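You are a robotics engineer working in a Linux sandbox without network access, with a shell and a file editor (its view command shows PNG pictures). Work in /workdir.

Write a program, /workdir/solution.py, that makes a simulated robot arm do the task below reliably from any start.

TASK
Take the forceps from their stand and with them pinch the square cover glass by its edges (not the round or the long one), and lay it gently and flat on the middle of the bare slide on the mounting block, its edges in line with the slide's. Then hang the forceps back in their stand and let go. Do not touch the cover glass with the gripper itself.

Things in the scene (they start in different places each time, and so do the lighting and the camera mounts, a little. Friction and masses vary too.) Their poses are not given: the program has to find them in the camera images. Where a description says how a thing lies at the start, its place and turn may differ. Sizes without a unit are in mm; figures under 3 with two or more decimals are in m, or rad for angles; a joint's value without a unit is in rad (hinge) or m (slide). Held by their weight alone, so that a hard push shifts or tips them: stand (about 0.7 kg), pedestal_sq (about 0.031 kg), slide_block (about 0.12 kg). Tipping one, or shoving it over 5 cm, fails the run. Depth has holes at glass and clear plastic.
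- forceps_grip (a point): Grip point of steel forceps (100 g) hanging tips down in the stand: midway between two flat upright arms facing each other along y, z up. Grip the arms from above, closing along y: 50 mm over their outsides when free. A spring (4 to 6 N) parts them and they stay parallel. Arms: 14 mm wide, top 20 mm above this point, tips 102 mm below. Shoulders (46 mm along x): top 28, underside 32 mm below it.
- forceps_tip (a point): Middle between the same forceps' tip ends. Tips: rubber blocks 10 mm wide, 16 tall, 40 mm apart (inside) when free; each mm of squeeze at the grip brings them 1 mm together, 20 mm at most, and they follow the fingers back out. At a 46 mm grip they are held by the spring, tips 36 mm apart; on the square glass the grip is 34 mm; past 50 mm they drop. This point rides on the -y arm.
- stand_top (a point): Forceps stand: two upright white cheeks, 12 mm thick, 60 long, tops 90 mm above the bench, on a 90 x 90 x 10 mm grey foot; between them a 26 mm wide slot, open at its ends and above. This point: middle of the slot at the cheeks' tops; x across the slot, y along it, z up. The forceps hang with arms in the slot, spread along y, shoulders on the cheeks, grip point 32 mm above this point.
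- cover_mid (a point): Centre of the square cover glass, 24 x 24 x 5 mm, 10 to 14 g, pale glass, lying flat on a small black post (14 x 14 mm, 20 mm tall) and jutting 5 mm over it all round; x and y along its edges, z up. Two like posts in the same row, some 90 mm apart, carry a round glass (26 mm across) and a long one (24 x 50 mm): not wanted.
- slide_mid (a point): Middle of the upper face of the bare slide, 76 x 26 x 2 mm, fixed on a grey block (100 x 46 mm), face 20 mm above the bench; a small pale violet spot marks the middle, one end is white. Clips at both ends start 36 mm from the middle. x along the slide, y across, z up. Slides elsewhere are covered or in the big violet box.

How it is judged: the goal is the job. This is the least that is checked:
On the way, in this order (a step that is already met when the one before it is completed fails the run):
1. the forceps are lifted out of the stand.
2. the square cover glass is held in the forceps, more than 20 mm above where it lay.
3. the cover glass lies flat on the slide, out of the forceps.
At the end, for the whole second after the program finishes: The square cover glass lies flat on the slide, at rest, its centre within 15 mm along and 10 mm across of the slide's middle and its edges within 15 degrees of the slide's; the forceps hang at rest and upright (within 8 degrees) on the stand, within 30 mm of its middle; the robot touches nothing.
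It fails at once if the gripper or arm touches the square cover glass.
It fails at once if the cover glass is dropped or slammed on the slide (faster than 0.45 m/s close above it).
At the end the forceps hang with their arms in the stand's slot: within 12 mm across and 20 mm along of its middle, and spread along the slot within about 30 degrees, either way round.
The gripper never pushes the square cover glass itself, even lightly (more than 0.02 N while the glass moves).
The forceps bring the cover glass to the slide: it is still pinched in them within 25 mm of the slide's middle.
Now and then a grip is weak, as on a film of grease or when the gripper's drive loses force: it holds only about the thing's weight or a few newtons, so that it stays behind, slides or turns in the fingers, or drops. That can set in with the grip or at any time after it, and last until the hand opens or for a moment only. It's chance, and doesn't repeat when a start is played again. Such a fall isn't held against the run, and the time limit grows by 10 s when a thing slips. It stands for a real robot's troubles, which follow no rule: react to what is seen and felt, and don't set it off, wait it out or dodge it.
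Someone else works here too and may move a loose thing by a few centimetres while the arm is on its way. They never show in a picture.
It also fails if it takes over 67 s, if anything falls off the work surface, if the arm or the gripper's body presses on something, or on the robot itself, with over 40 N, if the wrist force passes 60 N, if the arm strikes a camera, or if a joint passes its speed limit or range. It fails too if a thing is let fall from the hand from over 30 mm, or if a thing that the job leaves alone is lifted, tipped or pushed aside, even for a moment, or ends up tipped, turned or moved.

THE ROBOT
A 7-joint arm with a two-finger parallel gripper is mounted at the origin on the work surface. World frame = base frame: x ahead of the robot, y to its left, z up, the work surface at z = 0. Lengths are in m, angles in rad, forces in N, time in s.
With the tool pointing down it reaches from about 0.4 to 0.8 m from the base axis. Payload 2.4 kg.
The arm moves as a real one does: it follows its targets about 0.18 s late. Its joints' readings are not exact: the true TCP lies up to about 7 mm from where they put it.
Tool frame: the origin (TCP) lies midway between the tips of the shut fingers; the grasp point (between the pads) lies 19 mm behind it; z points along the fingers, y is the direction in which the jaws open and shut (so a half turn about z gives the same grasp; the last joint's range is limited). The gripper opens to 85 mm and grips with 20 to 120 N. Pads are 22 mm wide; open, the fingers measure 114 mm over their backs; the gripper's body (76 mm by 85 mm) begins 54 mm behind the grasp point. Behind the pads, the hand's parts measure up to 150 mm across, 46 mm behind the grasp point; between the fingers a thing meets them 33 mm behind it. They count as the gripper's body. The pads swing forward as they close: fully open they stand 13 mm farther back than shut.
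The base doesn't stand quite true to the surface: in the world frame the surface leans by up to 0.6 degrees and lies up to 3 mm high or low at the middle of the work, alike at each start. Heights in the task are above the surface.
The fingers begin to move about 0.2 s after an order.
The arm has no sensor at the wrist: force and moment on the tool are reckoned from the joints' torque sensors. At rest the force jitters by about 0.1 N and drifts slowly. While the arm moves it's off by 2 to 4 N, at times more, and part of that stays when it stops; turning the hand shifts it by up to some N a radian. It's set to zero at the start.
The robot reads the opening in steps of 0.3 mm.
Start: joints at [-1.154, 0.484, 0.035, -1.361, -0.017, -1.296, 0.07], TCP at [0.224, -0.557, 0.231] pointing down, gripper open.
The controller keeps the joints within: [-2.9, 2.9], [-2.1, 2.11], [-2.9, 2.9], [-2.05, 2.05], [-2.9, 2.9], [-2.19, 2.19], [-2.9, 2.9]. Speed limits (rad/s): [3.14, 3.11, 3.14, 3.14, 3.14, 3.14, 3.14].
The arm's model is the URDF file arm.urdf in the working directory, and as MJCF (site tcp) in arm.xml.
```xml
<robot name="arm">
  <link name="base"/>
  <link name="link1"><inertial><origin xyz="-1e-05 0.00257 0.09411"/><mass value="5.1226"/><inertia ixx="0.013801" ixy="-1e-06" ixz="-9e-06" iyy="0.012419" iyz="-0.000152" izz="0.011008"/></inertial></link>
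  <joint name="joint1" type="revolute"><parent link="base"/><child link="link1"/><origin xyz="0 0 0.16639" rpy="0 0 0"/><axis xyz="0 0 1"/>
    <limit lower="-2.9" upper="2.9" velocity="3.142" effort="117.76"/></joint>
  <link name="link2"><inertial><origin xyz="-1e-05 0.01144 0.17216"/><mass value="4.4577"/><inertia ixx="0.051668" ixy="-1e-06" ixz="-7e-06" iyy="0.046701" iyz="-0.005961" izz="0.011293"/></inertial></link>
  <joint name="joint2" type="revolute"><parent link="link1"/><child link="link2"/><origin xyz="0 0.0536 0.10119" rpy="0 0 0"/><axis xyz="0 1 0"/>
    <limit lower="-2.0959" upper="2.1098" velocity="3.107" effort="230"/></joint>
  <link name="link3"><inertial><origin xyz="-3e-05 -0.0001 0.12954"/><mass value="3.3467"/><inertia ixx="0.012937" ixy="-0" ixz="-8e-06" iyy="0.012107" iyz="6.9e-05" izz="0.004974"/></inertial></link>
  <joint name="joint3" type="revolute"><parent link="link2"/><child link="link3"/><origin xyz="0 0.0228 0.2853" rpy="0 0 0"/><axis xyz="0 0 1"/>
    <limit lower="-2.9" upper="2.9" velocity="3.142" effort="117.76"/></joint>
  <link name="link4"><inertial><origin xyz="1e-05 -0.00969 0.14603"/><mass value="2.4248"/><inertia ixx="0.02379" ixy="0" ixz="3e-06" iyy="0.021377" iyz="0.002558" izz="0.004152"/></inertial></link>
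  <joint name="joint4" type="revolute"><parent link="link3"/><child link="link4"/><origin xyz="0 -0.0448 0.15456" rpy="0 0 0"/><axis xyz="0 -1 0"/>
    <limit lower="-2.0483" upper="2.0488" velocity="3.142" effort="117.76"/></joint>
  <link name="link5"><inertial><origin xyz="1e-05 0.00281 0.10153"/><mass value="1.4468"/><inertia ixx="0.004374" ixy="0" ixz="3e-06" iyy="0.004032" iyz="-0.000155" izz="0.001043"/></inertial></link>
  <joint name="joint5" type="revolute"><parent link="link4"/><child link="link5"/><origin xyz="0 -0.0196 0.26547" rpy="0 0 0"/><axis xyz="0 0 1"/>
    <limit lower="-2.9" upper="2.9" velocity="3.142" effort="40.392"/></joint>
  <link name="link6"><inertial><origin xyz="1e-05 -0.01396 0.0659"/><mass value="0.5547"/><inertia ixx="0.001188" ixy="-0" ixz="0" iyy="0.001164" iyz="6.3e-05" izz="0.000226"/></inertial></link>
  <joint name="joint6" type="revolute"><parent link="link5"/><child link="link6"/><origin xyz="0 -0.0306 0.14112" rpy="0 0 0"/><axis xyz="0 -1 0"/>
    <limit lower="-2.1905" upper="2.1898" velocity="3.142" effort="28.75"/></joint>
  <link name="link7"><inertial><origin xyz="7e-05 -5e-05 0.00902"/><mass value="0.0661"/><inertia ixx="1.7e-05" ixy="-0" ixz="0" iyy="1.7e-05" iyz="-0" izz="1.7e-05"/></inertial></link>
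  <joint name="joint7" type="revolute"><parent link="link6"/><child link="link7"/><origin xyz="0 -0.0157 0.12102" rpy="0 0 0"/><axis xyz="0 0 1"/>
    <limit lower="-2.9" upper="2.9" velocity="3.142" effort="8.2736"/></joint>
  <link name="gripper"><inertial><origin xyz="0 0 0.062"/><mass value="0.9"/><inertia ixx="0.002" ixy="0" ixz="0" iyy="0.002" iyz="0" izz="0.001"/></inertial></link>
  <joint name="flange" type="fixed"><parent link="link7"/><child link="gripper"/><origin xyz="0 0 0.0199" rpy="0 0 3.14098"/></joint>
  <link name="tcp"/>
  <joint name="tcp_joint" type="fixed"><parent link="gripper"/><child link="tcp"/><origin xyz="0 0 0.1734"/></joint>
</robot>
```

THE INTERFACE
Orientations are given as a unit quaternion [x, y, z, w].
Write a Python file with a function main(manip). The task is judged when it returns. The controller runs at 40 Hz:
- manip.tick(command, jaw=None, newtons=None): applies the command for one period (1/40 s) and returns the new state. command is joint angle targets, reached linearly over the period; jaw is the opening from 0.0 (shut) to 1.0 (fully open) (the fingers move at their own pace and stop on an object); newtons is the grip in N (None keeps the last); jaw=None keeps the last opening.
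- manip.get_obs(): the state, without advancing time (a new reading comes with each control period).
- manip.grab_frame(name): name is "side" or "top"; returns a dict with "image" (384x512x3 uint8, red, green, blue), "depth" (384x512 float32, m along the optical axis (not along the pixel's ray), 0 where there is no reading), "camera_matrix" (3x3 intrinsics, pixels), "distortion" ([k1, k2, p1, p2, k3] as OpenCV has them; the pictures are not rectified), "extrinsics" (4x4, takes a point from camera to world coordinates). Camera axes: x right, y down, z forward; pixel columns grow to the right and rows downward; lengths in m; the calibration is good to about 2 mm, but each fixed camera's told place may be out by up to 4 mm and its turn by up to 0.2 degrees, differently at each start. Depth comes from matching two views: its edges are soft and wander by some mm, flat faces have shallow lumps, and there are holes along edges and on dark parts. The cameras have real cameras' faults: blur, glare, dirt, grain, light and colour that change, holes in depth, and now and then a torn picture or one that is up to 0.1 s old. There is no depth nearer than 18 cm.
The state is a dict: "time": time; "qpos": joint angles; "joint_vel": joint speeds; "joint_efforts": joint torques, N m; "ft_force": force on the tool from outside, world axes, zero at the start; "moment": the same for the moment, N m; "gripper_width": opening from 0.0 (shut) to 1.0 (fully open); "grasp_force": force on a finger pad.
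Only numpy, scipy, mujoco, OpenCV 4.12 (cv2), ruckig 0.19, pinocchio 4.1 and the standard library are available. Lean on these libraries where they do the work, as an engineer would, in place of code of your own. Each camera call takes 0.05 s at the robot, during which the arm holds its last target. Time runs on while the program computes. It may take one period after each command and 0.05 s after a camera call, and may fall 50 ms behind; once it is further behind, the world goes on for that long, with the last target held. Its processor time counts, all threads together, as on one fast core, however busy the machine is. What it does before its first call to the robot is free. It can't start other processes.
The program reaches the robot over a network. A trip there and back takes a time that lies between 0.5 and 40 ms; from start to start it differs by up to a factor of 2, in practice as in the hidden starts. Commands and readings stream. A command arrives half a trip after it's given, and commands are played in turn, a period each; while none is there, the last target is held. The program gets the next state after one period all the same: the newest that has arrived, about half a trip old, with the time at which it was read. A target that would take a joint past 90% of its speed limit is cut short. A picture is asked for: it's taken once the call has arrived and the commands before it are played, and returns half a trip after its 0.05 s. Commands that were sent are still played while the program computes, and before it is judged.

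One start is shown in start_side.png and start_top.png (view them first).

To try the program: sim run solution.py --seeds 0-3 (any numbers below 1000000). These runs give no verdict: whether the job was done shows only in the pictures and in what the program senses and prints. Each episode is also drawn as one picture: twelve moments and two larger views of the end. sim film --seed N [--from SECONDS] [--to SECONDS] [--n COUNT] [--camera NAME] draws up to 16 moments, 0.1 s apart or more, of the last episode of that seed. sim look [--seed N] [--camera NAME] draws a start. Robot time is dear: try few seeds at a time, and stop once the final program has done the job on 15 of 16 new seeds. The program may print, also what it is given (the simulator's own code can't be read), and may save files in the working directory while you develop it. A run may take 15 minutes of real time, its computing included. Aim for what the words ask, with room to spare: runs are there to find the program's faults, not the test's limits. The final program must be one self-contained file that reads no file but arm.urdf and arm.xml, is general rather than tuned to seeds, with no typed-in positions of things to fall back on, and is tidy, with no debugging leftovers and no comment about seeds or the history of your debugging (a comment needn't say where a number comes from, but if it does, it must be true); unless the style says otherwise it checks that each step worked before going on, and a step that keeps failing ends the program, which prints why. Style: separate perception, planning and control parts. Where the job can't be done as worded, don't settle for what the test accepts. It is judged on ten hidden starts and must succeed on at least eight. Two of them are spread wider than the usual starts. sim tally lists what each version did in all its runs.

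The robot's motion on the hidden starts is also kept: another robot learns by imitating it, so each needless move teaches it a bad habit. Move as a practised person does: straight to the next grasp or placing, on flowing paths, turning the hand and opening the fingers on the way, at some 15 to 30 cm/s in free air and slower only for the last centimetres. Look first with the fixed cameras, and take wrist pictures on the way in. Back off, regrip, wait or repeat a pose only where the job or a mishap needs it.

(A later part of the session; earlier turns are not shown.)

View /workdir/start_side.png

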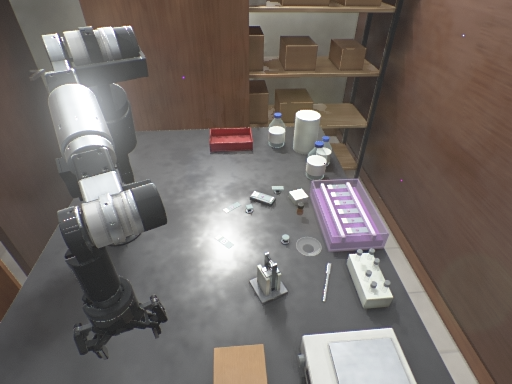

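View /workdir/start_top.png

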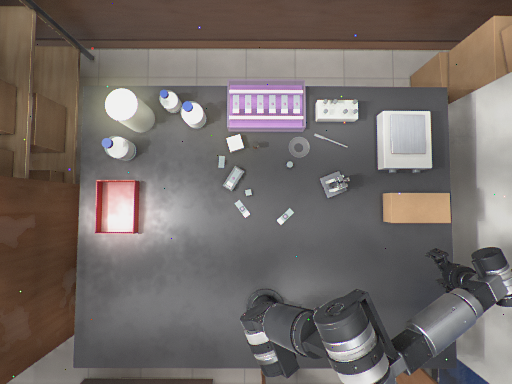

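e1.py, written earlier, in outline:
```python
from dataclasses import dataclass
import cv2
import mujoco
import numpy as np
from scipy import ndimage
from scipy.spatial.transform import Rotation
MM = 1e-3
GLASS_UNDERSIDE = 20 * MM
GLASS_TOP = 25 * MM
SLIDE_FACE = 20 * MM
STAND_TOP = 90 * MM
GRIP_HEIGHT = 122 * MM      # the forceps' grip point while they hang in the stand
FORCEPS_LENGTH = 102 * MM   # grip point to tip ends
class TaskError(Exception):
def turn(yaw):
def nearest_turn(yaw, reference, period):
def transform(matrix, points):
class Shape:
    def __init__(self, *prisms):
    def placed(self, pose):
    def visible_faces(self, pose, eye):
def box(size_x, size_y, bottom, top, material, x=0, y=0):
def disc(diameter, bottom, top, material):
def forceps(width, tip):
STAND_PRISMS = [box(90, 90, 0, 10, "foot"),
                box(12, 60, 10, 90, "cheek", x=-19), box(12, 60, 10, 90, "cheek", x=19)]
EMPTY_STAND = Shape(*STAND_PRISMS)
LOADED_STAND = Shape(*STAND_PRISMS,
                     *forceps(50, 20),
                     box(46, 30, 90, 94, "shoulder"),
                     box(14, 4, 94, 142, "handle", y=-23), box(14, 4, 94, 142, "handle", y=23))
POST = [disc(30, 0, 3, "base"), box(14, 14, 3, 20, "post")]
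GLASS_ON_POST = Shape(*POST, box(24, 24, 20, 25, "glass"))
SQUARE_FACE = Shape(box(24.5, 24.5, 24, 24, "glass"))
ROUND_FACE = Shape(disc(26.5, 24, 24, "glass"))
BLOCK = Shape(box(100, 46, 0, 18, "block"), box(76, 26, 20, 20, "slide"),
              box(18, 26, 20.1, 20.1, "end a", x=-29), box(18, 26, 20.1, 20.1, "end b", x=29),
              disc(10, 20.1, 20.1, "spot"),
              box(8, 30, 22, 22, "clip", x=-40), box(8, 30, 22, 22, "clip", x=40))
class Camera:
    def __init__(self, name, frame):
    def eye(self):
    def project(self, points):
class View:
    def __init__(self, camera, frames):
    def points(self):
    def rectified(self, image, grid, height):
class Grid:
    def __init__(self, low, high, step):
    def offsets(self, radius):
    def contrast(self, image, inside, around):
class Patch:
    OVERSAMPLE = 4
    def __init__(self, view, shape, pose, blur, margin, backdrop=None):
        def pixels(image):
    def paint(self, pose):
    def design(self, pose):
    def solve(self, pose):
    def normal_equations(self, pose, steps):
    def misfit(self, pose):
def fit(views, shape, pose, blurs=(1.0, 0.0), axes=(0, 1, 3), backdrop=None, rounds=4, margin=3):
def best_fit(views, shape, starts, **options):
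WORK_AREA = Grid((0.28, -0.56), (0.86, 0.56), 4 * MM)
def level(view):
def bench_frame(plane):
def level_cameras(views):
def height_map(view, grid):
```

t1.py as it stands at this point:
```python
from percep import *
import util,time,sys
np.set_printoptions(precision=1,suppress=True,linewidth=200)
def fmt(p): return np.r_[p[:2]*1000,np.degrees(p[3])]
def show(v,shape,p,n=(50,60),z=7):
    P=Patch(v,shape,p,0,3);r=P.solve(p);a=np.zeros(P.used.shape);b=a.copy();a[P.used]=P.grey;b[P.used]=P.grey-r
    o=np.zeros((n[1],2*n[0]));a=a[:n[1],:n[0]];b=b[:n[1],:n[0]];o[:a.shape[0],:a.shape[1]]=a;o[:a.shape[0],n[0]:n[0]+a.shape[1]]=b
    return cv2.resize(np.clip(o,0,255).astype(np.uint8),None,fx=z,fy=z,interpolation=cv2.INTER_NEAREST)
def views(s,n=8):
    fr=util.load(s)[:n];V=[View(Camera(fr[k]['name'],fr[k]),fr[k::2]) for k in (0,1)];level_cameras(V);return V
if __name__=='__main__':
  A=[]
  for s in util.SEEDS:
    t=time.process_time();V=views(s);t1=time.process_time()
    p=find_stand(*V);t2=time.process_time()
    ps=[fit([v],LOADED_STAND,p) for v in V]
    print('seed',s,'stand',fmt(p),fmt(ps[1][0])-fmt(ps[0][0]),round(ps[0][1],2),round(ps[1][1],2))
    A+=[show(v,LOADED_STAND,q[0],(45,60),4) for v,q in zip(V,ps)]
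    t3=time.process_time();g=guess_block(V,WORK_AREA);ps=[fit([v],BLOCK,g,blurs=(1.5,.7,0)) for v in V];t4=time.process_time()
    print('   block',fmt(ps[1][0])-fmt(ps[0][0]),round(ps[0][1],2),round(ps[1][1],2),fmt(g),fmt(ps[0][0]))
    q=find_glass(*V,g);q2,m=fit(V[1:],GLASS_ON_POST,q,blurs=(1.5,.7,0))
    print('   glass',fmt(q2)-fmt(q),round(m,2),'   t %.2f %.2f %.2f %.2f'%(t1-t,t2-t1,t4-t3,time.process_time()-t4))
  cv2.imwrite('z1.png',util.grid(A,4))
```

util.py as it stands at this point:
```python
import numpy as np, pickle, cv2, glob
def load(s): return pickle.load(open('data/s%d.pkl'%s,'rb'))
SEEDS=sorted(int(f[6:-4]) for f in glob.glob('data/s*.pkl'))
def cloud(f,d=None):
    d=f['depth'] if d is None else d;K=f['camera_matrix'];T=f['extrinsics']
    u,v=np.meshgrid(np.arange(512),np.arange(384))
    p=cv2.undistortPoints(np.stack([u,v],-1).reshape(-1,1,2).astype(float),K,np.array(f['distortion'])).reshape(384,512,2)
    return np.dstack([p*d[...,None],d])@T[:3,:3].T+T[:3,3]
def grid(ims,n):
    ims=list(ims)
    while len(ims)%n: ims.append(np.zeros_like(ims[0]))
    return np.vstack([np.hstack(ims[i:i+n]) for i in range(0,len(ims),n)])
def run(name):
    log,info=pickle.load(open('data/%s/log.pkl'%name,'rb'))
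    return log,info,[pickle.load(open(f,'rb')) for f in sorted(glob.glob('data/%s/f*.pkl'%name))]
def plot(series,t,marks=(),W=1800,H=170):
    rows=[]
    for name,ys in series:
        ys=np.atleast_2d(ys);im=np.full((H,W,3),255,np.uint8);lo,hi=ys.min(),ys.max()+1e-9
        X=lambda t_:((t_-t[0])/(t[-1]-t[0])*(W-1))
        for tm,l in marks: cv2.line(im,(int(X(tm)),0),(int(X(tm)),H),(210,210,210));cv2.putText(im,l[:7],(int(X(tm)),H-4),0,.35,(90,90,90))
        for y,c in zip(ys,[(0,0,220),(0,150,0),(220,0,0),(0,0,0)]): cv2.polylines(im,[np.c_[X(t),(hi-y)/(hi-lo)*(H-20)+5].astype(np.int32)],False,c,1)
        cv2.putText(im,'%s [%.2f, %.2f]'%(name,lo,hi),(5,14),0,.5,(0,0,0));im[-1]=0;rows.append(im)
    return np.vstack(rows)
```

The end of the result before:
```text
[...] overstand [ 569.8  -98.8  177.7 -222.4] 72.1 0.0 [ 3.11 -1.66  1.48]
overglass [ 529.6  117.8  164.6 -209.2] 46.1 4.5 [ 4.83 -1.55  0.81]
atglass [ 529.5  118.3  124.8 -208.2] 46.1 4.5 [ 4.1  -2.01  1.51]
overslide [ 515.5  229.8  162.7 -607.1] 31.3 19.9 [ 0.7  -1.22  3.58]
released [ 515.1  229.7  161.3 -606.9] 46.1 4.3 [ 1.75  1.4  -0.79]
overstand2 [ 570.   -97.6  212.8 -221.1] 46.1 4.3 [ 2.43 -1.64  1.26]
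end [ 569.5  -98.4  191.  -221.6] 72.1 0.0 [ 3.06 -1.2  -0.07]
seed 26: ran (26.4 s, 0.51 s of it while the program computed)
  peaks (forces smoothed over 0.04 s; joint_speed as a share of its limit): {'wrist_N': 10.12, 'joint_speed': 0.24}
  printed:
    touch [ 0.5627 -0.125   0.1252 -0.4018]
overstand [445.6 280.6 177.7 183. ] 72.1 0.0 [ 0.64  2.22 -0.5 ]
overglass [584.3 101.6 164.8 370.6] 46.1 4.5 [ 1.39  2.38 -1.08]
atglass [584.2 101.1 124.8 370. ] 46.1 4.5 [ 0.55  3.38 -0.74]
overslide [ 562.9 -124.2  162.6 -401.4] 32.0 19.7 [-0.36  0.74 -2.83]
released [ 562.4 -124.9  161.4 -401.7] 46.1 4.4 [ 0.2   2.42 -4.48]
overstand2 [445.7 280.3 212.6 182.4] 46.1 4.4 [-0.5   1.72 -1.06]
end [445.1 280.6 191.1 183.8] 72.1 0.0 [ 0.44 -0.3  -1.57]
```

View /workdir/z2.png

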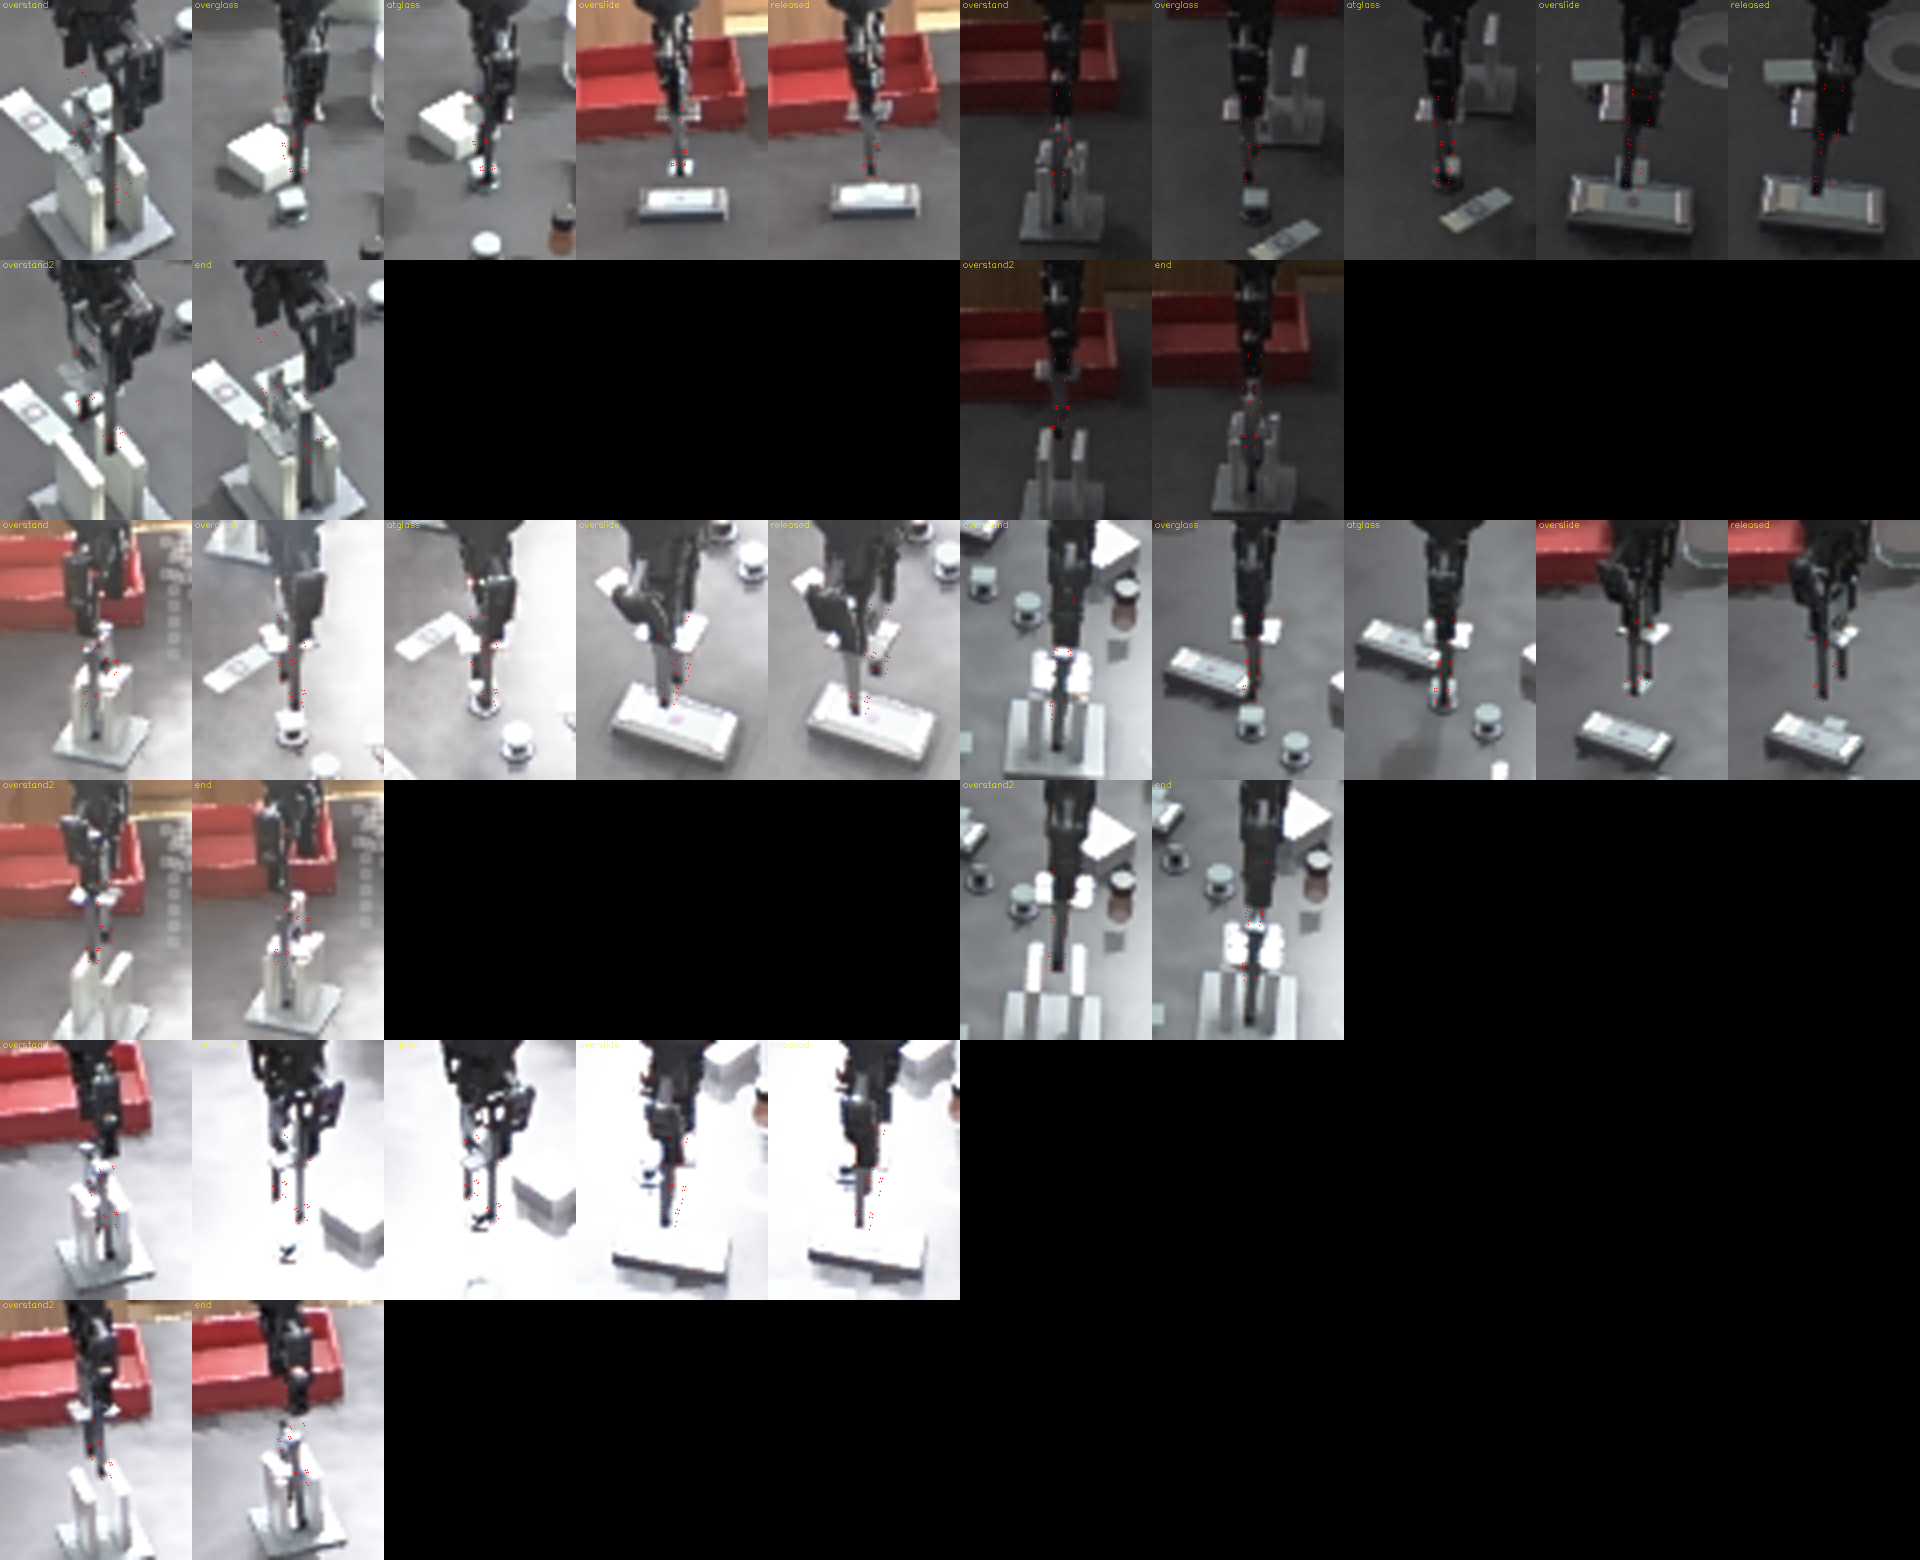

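```bash
cd /workdir; cat > t5.py <<'E'
import sys,util;from e1 import *
from t1 import show
np.set_printoptions(precision=1,suppress=True,linewidth=200)
def hand(v,p,bands):
    Q=v.points().reshape(-1,3)-p[:3];Q=Q[np.hypot(Q[:,0],Q[:,1])<.055]
    e=v.camera.eye[:2]-p[:2];e/=np.linalg.norm(e)
    out=[]
    for lo,hi,R in bands:
        q=Q[(Q[:,2]>lo)&(Q[:,2]<hi),:2];c=np.zeros(2)
        for s in (4,3,2,2,2,2):
            d=q-c;r=np.linalg.norm(d,axis=1);n=d/r[:,None];w=1/(1+((r-R)/(s*1e-3))**2)**2*(n@e>.3)
            c=c+np.linalg.solve(n.T*w@n+.1*np.eye(2),n.T*w@(r-R))
        out+=[c*1e3,int(w.sum())]
    q=Q[(abs(np.linalg.norm(Q[:,:2]-c,axis=1)-.031)<.003)&(abs(Q[:,2]-.152)<.012),2]
    return out+[round(np.median(q)*1e3,1) if len(q) else 0]
ims=[]
for name in sys.argv[1:]:
  log,info,fr=util.run(name);print(name)
  class M:
    def get_obs(s): return log[0][3]
  arm=Arm(M());arm.bench=info['bench']
  for tag in dict.fromkeys(f['tag'] for f in fr):
    if tag not in('start','overstand','overglass','overslide','overstand2','end'): continue
    F=[f for f in fr if f['tag']==tag and f['name']=='side'];c=Camera('side',F[0]);c.pose=info['cams'][1];v=View(c,F)
    if tag=='start':v0=v
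    p=arm.pose_at(F[0]['obs']['qpos']);o=hand(v,p,[(.185,.25,.026),(.112,.142,.0375)])
    x=''
    if tag in('overglass','overstand2'):
        S=Shape(*forceps(46,-102));q,m=fit([v],S,p+np.r_[o[2]/1e3,0,0],axes=(0,2),backdrop=v0,blurs=(.7,0));x=(q-p)[:3]*1e3,round(m,2)
        P=Patch(v,S,q,0,3,v0);r=P.solve(q);a=np.zeros((40,48));h,w=P.used.shape;a[:h,:w][P.used]=P.grey;a[:h,24:24+w][P.used]=P.grey-r
        ims.append(cv2.resize(np.clip(a,0,255).astype(np.uint8),None,fx=9,fy=9,interpolation=cv2.INTER_NEAREST))
    print('  %-10s'%tag,(p[:2]*1e3).round(),*o,x)
cv2.imwrite('z1.png',util.grid(ims,4))
E
python3 t5.py r0 r1 r6 r11 r13 r26
```

View /workdir/z1.png

View /workdir/p11.png

View /workdir/q11.png

```text
r0
  start      [ 225. -556.] [ 0.3 -1.4] 1028 [-0.3 -2.9] 430 154.0 
  overstand  [426. 305.] [ 4.9 -2.5] 90 [ 6.3 -1.4] 49 155.0 
  overglass  [596. -59.] [ 1.6 -3.9] 154 [ 1.7 -5.4] 99 154.4 (array([ 0.4, -5.4,  0.8]), np.float64(0.75))
  overslide  [ 480. -118.] [ 3.8 -3.1] 214 [ 1.8 -2.2] 97 153.1 
  overstand2 [426. 305.] [ 4.4 -1. ] 20 [3.6 0.6] 59 151.8 (array([3.3, 0.6, 2.4]), np.float64(0.82))
  end        [426. 304.] [ 5.4 -0.5] 74 [ 1.5 -0.8] 58 153.1 
r1
  start      [ 226. -556.] [-2.8 -0.2] 965 [-2.9 -1.2] 443 150.8 
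  overstand  [ 494. -195.] [ 1.4 -0.9] 261 [ 0.2 -1.6] 130 151.5 
  overglass  [628. 130.] [ 1.3 -0.7] 73 [ 1.9 -2. ] 77 148.0 (array([ 0. , -2. ,  4.3]), np.float64(0.63))
  overslide  [438. 369.] [2.2 2.1] 55 [ 2.6 -0.5] 25 149.5 
  overstand2 [ 494. -193.] [ 0.9 -1.2] 220 [ 1.9 -1.2] 157 150.2 (array([-3.2, -1.2,  1.2]), np.float64(0.77))
  end        [ 494. -194.] [ 2. -1.] 273 [ 1.6 -1.6] 159 150.8 
r6
  start      [ 226. -557.] [-2.6 -1. ] 833 [-2.6 -2.2] 251 154.7 
  overstand  [451. 300.] [2.4 1.3] 90 [6.  1.2] 35 150.6 
  overglass  [416. 145.] [1.7 1. ] 117 [2.1 1.4] 35 151.1 (array([-0.5,  1.4,  1.6]), np.float64(0.73))
  overslide  [ 547. -255.] [-0.  -1.8] 270 [-0.2 -2.2] 105 154.2 
  overstand2 [451. 299.] [4.  0.5] 60 [3. 2.] 38 153.5 (array([ 0.7,  2. , -0.6]), np.float64(0.83))
  end        [451. 299.] [ 5.5 -0.4] 68 [4.3 3.2] 52 152.5 
r11
  start      [ 225. -556.] [-2.6 -2.6] 648 [-3.1 -3.5] 303 157.0 
  overstand  [461. 292.] [-0.3 -1.8] 99 [-0.3 -1.8] 46 154.7 
  overglass  [480. -18.] [-0.8 -2.5] 166 [ 0.1 -2.6] 83 156.5 (array([-2.6, -2.6, -1. ]), np.float64(0.78))
  overslide  [ 428. -251.] [-3.1 -3.4] 279 [-0.7 -4.5] 133 156.0 
  overstand2 [460. 291.] [ 1.2 -1.9] 92 [ 1.8 -4.1] 50 155.1 (array([11.8, -4.1,  3.2]), np.float64(0.75))
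  end        [460. 292.] [ 0.1 -0.4] 103 [ 0.4 -1.9] 62 155.1 
r13
  start      [ 225. -557.] [-1.9 -0.9] 825 [-2.7 -1.7] 252 156.4 
  overstand  [570. -99.] [ 1.5 -1.6] 182 [-0.2 -2.6] 105 154.9 
  overglass  [530. 118.] [ 2.  -0.1] 82 [ 2.  -0.2] 20 154.4 (array([ 4.3, -0.2, 10. ]), np.float64(0.74))
  overslide  [516. 230.] [ 2.2 -0.3] 22 [-0.8  0.5] 0 154.9 
  overstand2 [570. -98.] [ 0.4 -1.5] 204 [ 1.2 -1.6] 111 155.0 (array([ 0.4, -1.6,  3.8]), np.float64(0.69))
  end        [569. -98.] [ 1.4 -1.1] 170 [-0.  -1.5] 93 155.4 
r26
  start      [ 226. -556.] [-3.7 -2.9] 625 [-4.2 -3.9] 380 152.6 
  overstand  [446. 281.] [-1.5  2. ] 108 [-0.2  0.3] 2 153.5 
  overglass  [584. 102.] [ 0.1 -0.5] 87 [4.  0.1] 40 151.5 (array([3.3, 0.1, 1.7]), np.float64(0.73))
  overslide  [ 563. -124.] [-1.3 -2.2] 217 [ 0.8 -3.8] 113 152.2 
  overstand2 [446. 280.] [-1.1  2.7] 64 [2. 2.] 60 151.9 (array([-6. ,  2. ,  2.8]), np.float64(0.69))
  end        [445. 281.] [1.  2.3] 57 [0.3 2.5] 48 152.5
```

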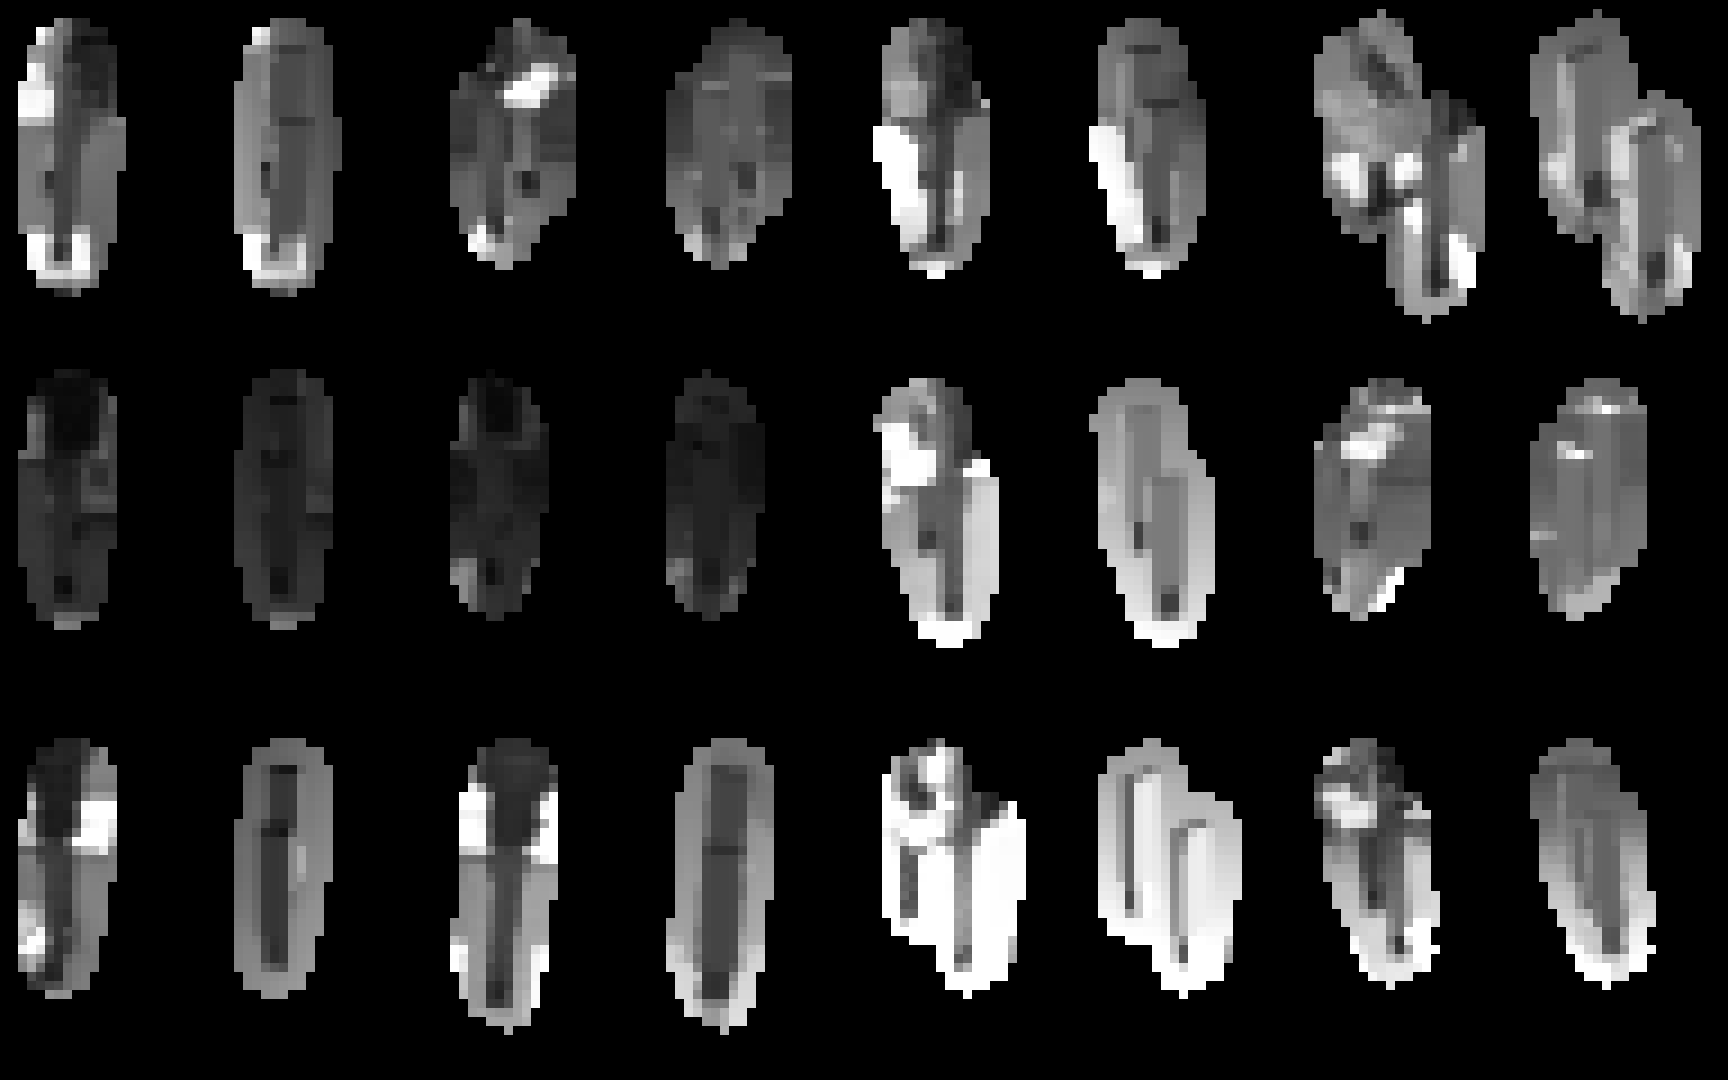

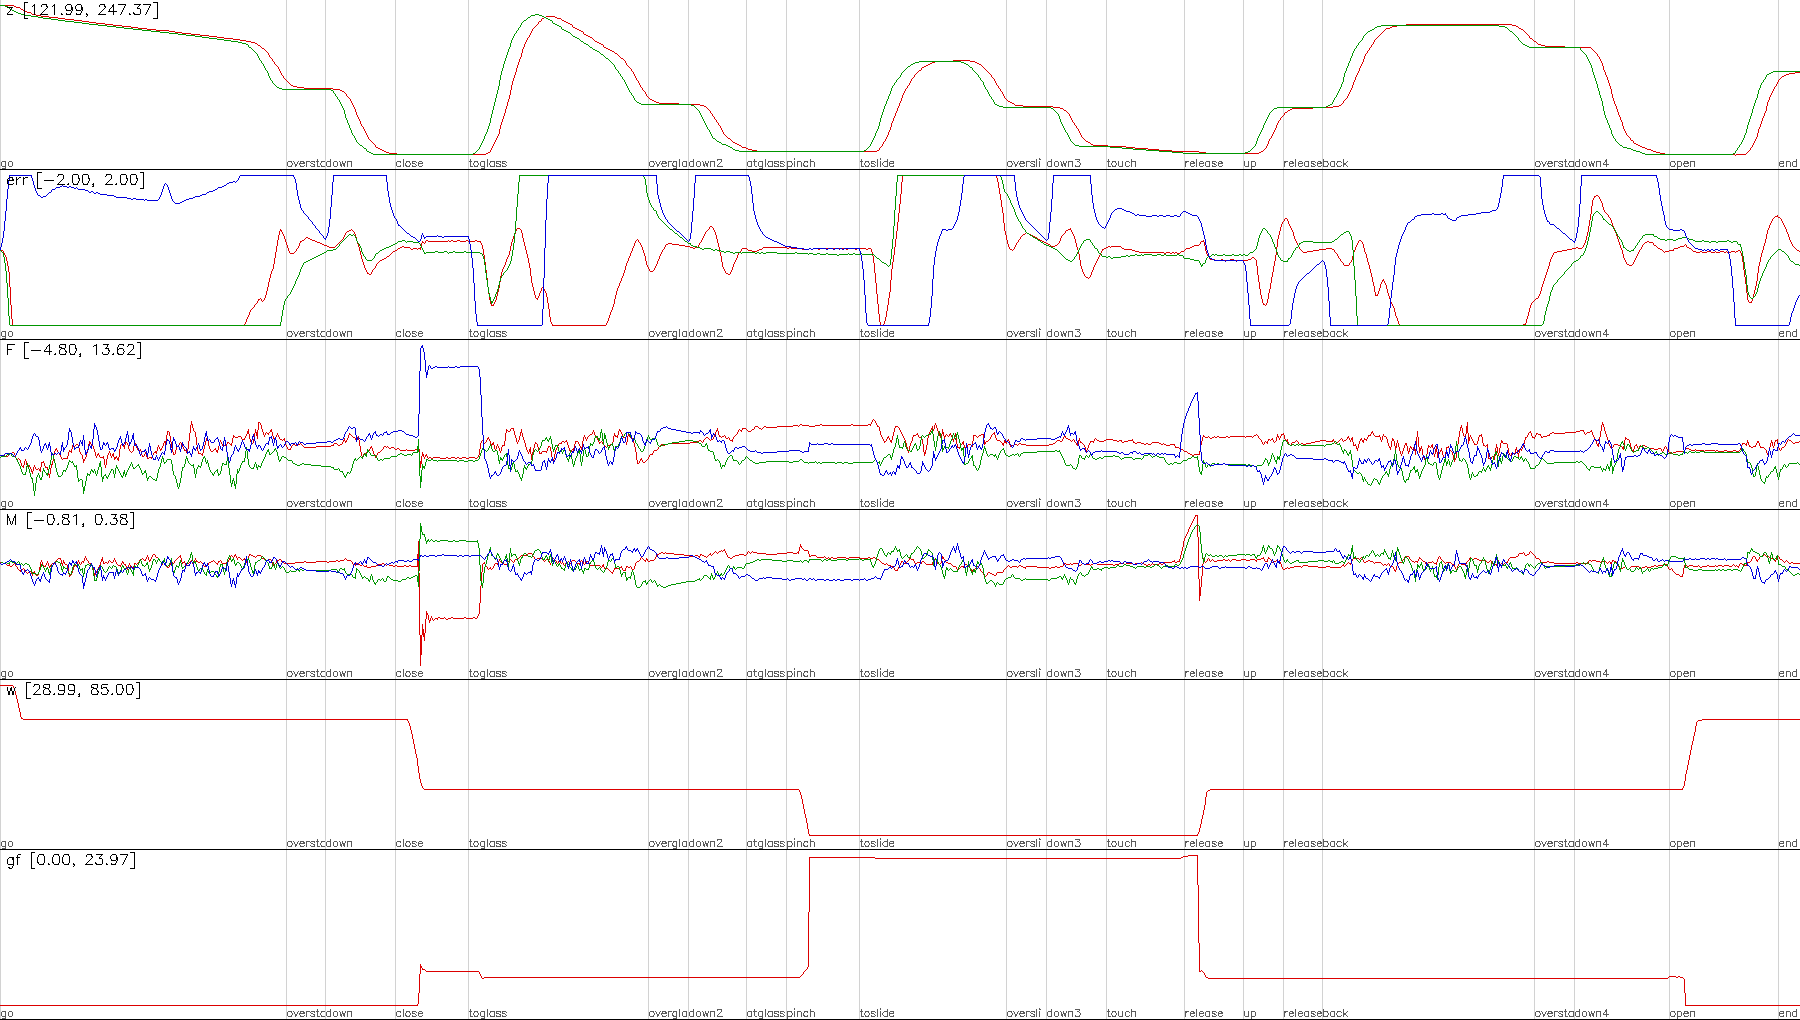

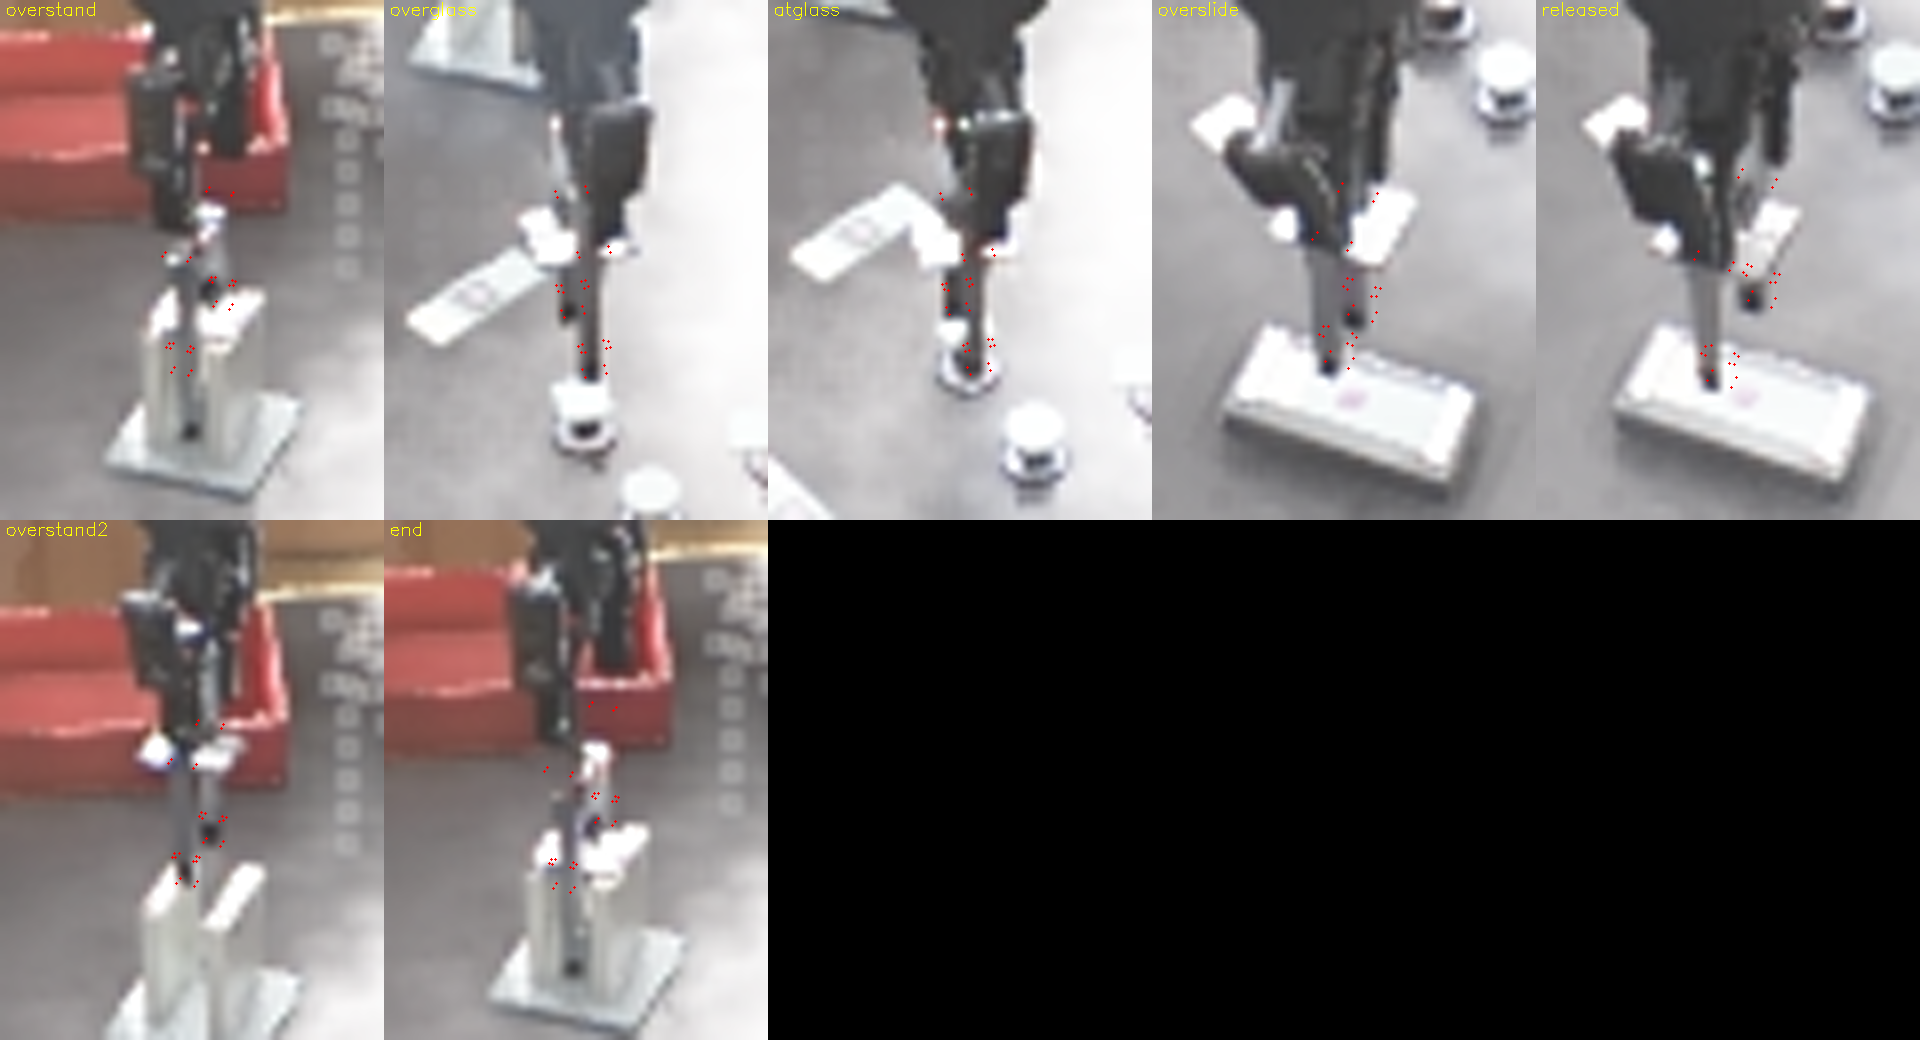

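```bash
cd /workdir; cat > t6.py <<'E'
import sys,util;from e1 import *
log,info,fr=util.run(sys.argv[1]);obj=info[sys.argv[2]]
ims=[]
for tag in ['start','overglass','atglass','overslide','end']:
  for k,n in enumerate(('top','side')):
    F=[f for f in fr if f['tag']==tag and f['name']==n];c=Camera(n,F[0]);c.pose=info['cams'][k]
    u,w=c.project(obj[:3]+(0,0,.02)).astype(int);R=int(sys.argv[3])
    I=np.mean([f['image'] for f in F],0)[w-R:w+R,u-R:u+R,::-1];I=(255*(I/255)**float(sys.argv[4])).astype(np.uint8)
    ims.append(cv2.resize(I,(380,380),interpolation=cv2.INTER_CUBIC))
cv2.imwrite(sys.argv[5],util.grid(ims[::2]+ims[1::2],5))
E
python3 t6.py r11 glass 14 3 z1.png; python3 t6.py r13 block 26 1 z2.png; python3 -c "
import util,numpy as np
log,info,fr=util.run('r11')
for l in [l for l in log if l[0]=='pinch'][5:18]: print(round(l[3]['time'],3),round(l[3]['gripper_width']*85,1),round(l[3]['grasp_force'],1),l[3]['ft_force'].round(1))
log,info,fr=util.run('r26')
for l in [l for l in log if l[0]=='pinch'][5:18]: print(round(l[3]['time'],3),round(l[3]['gripper_width']*85,1),round(l[3]['grasp_force'],1),l[3]['ft_force'].round(1))
"
```

View /workdir/z1.png

View /workdir/z2.png

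```text
12.05 46.1 4.4 [ 3.7 -0.7  0.6]
12.075 46.1 4.4 [ 3.7 -0.7  0.6]
12.1 46.1 4.4 [ 3.6 -0.7  0.6]
12.125 44.8 4.6 [ 3.8 -0.4  0.6]
12.15 41.5 4.9 [ 3.7 -0.6  0.4]
12.175 37.9 5.3 [ 3.7 -0.7  0.5]
12.2 34.3 5.7 [ 3.7 -0.8  0.5]
12.225 30.3 6.1 [ 3.7 -0.9  0.5]
12.25 29.0 23.6 [ 3.6 -0.8  1.6]
12.275 29.0 23.6 [ 3.6 -0.8  1.4]
12.3 29.0 23.6 [ 3.7 -0.8  1.4]
12.325 29.0 23.6 [ 3.7 -0.7  1.4]
12.35 29.0 23.6 [ 3.8 -0.9  1.5]
11.567 46.1 4.5 [ 0.8  3.  -1.1]
11.592 46.1 4.5 [ 0.8  3.  -1.2]
11.617 46.1 4.5 [ 0.7  3.1 -1.1]
11.642 44.8 4.6 [ 0.7  3.  -1.2]
11.667 41.5 4.9 [ 0.9  3.2 -1.4]
11.692 37.9 5.4 [ 0.7  3.1 -1.3]
11.717 34.3 8.2 [ 0.4  3.  -0.1]
11.742 32.0 20.5 [1.2 3.9 3.4]
11.767 32.0 19.6 [0.4 3.5 5.8]
11.792 32.0 19.4 [0.2 3.2 4.6]
11.817 32.0 19.4 [0.4 3.2 4.9]
11.842 32.0 19.3 [0.4 3.3 4.7]
11.867 32.0 19.3 [0.4 3.2 4.6]
```

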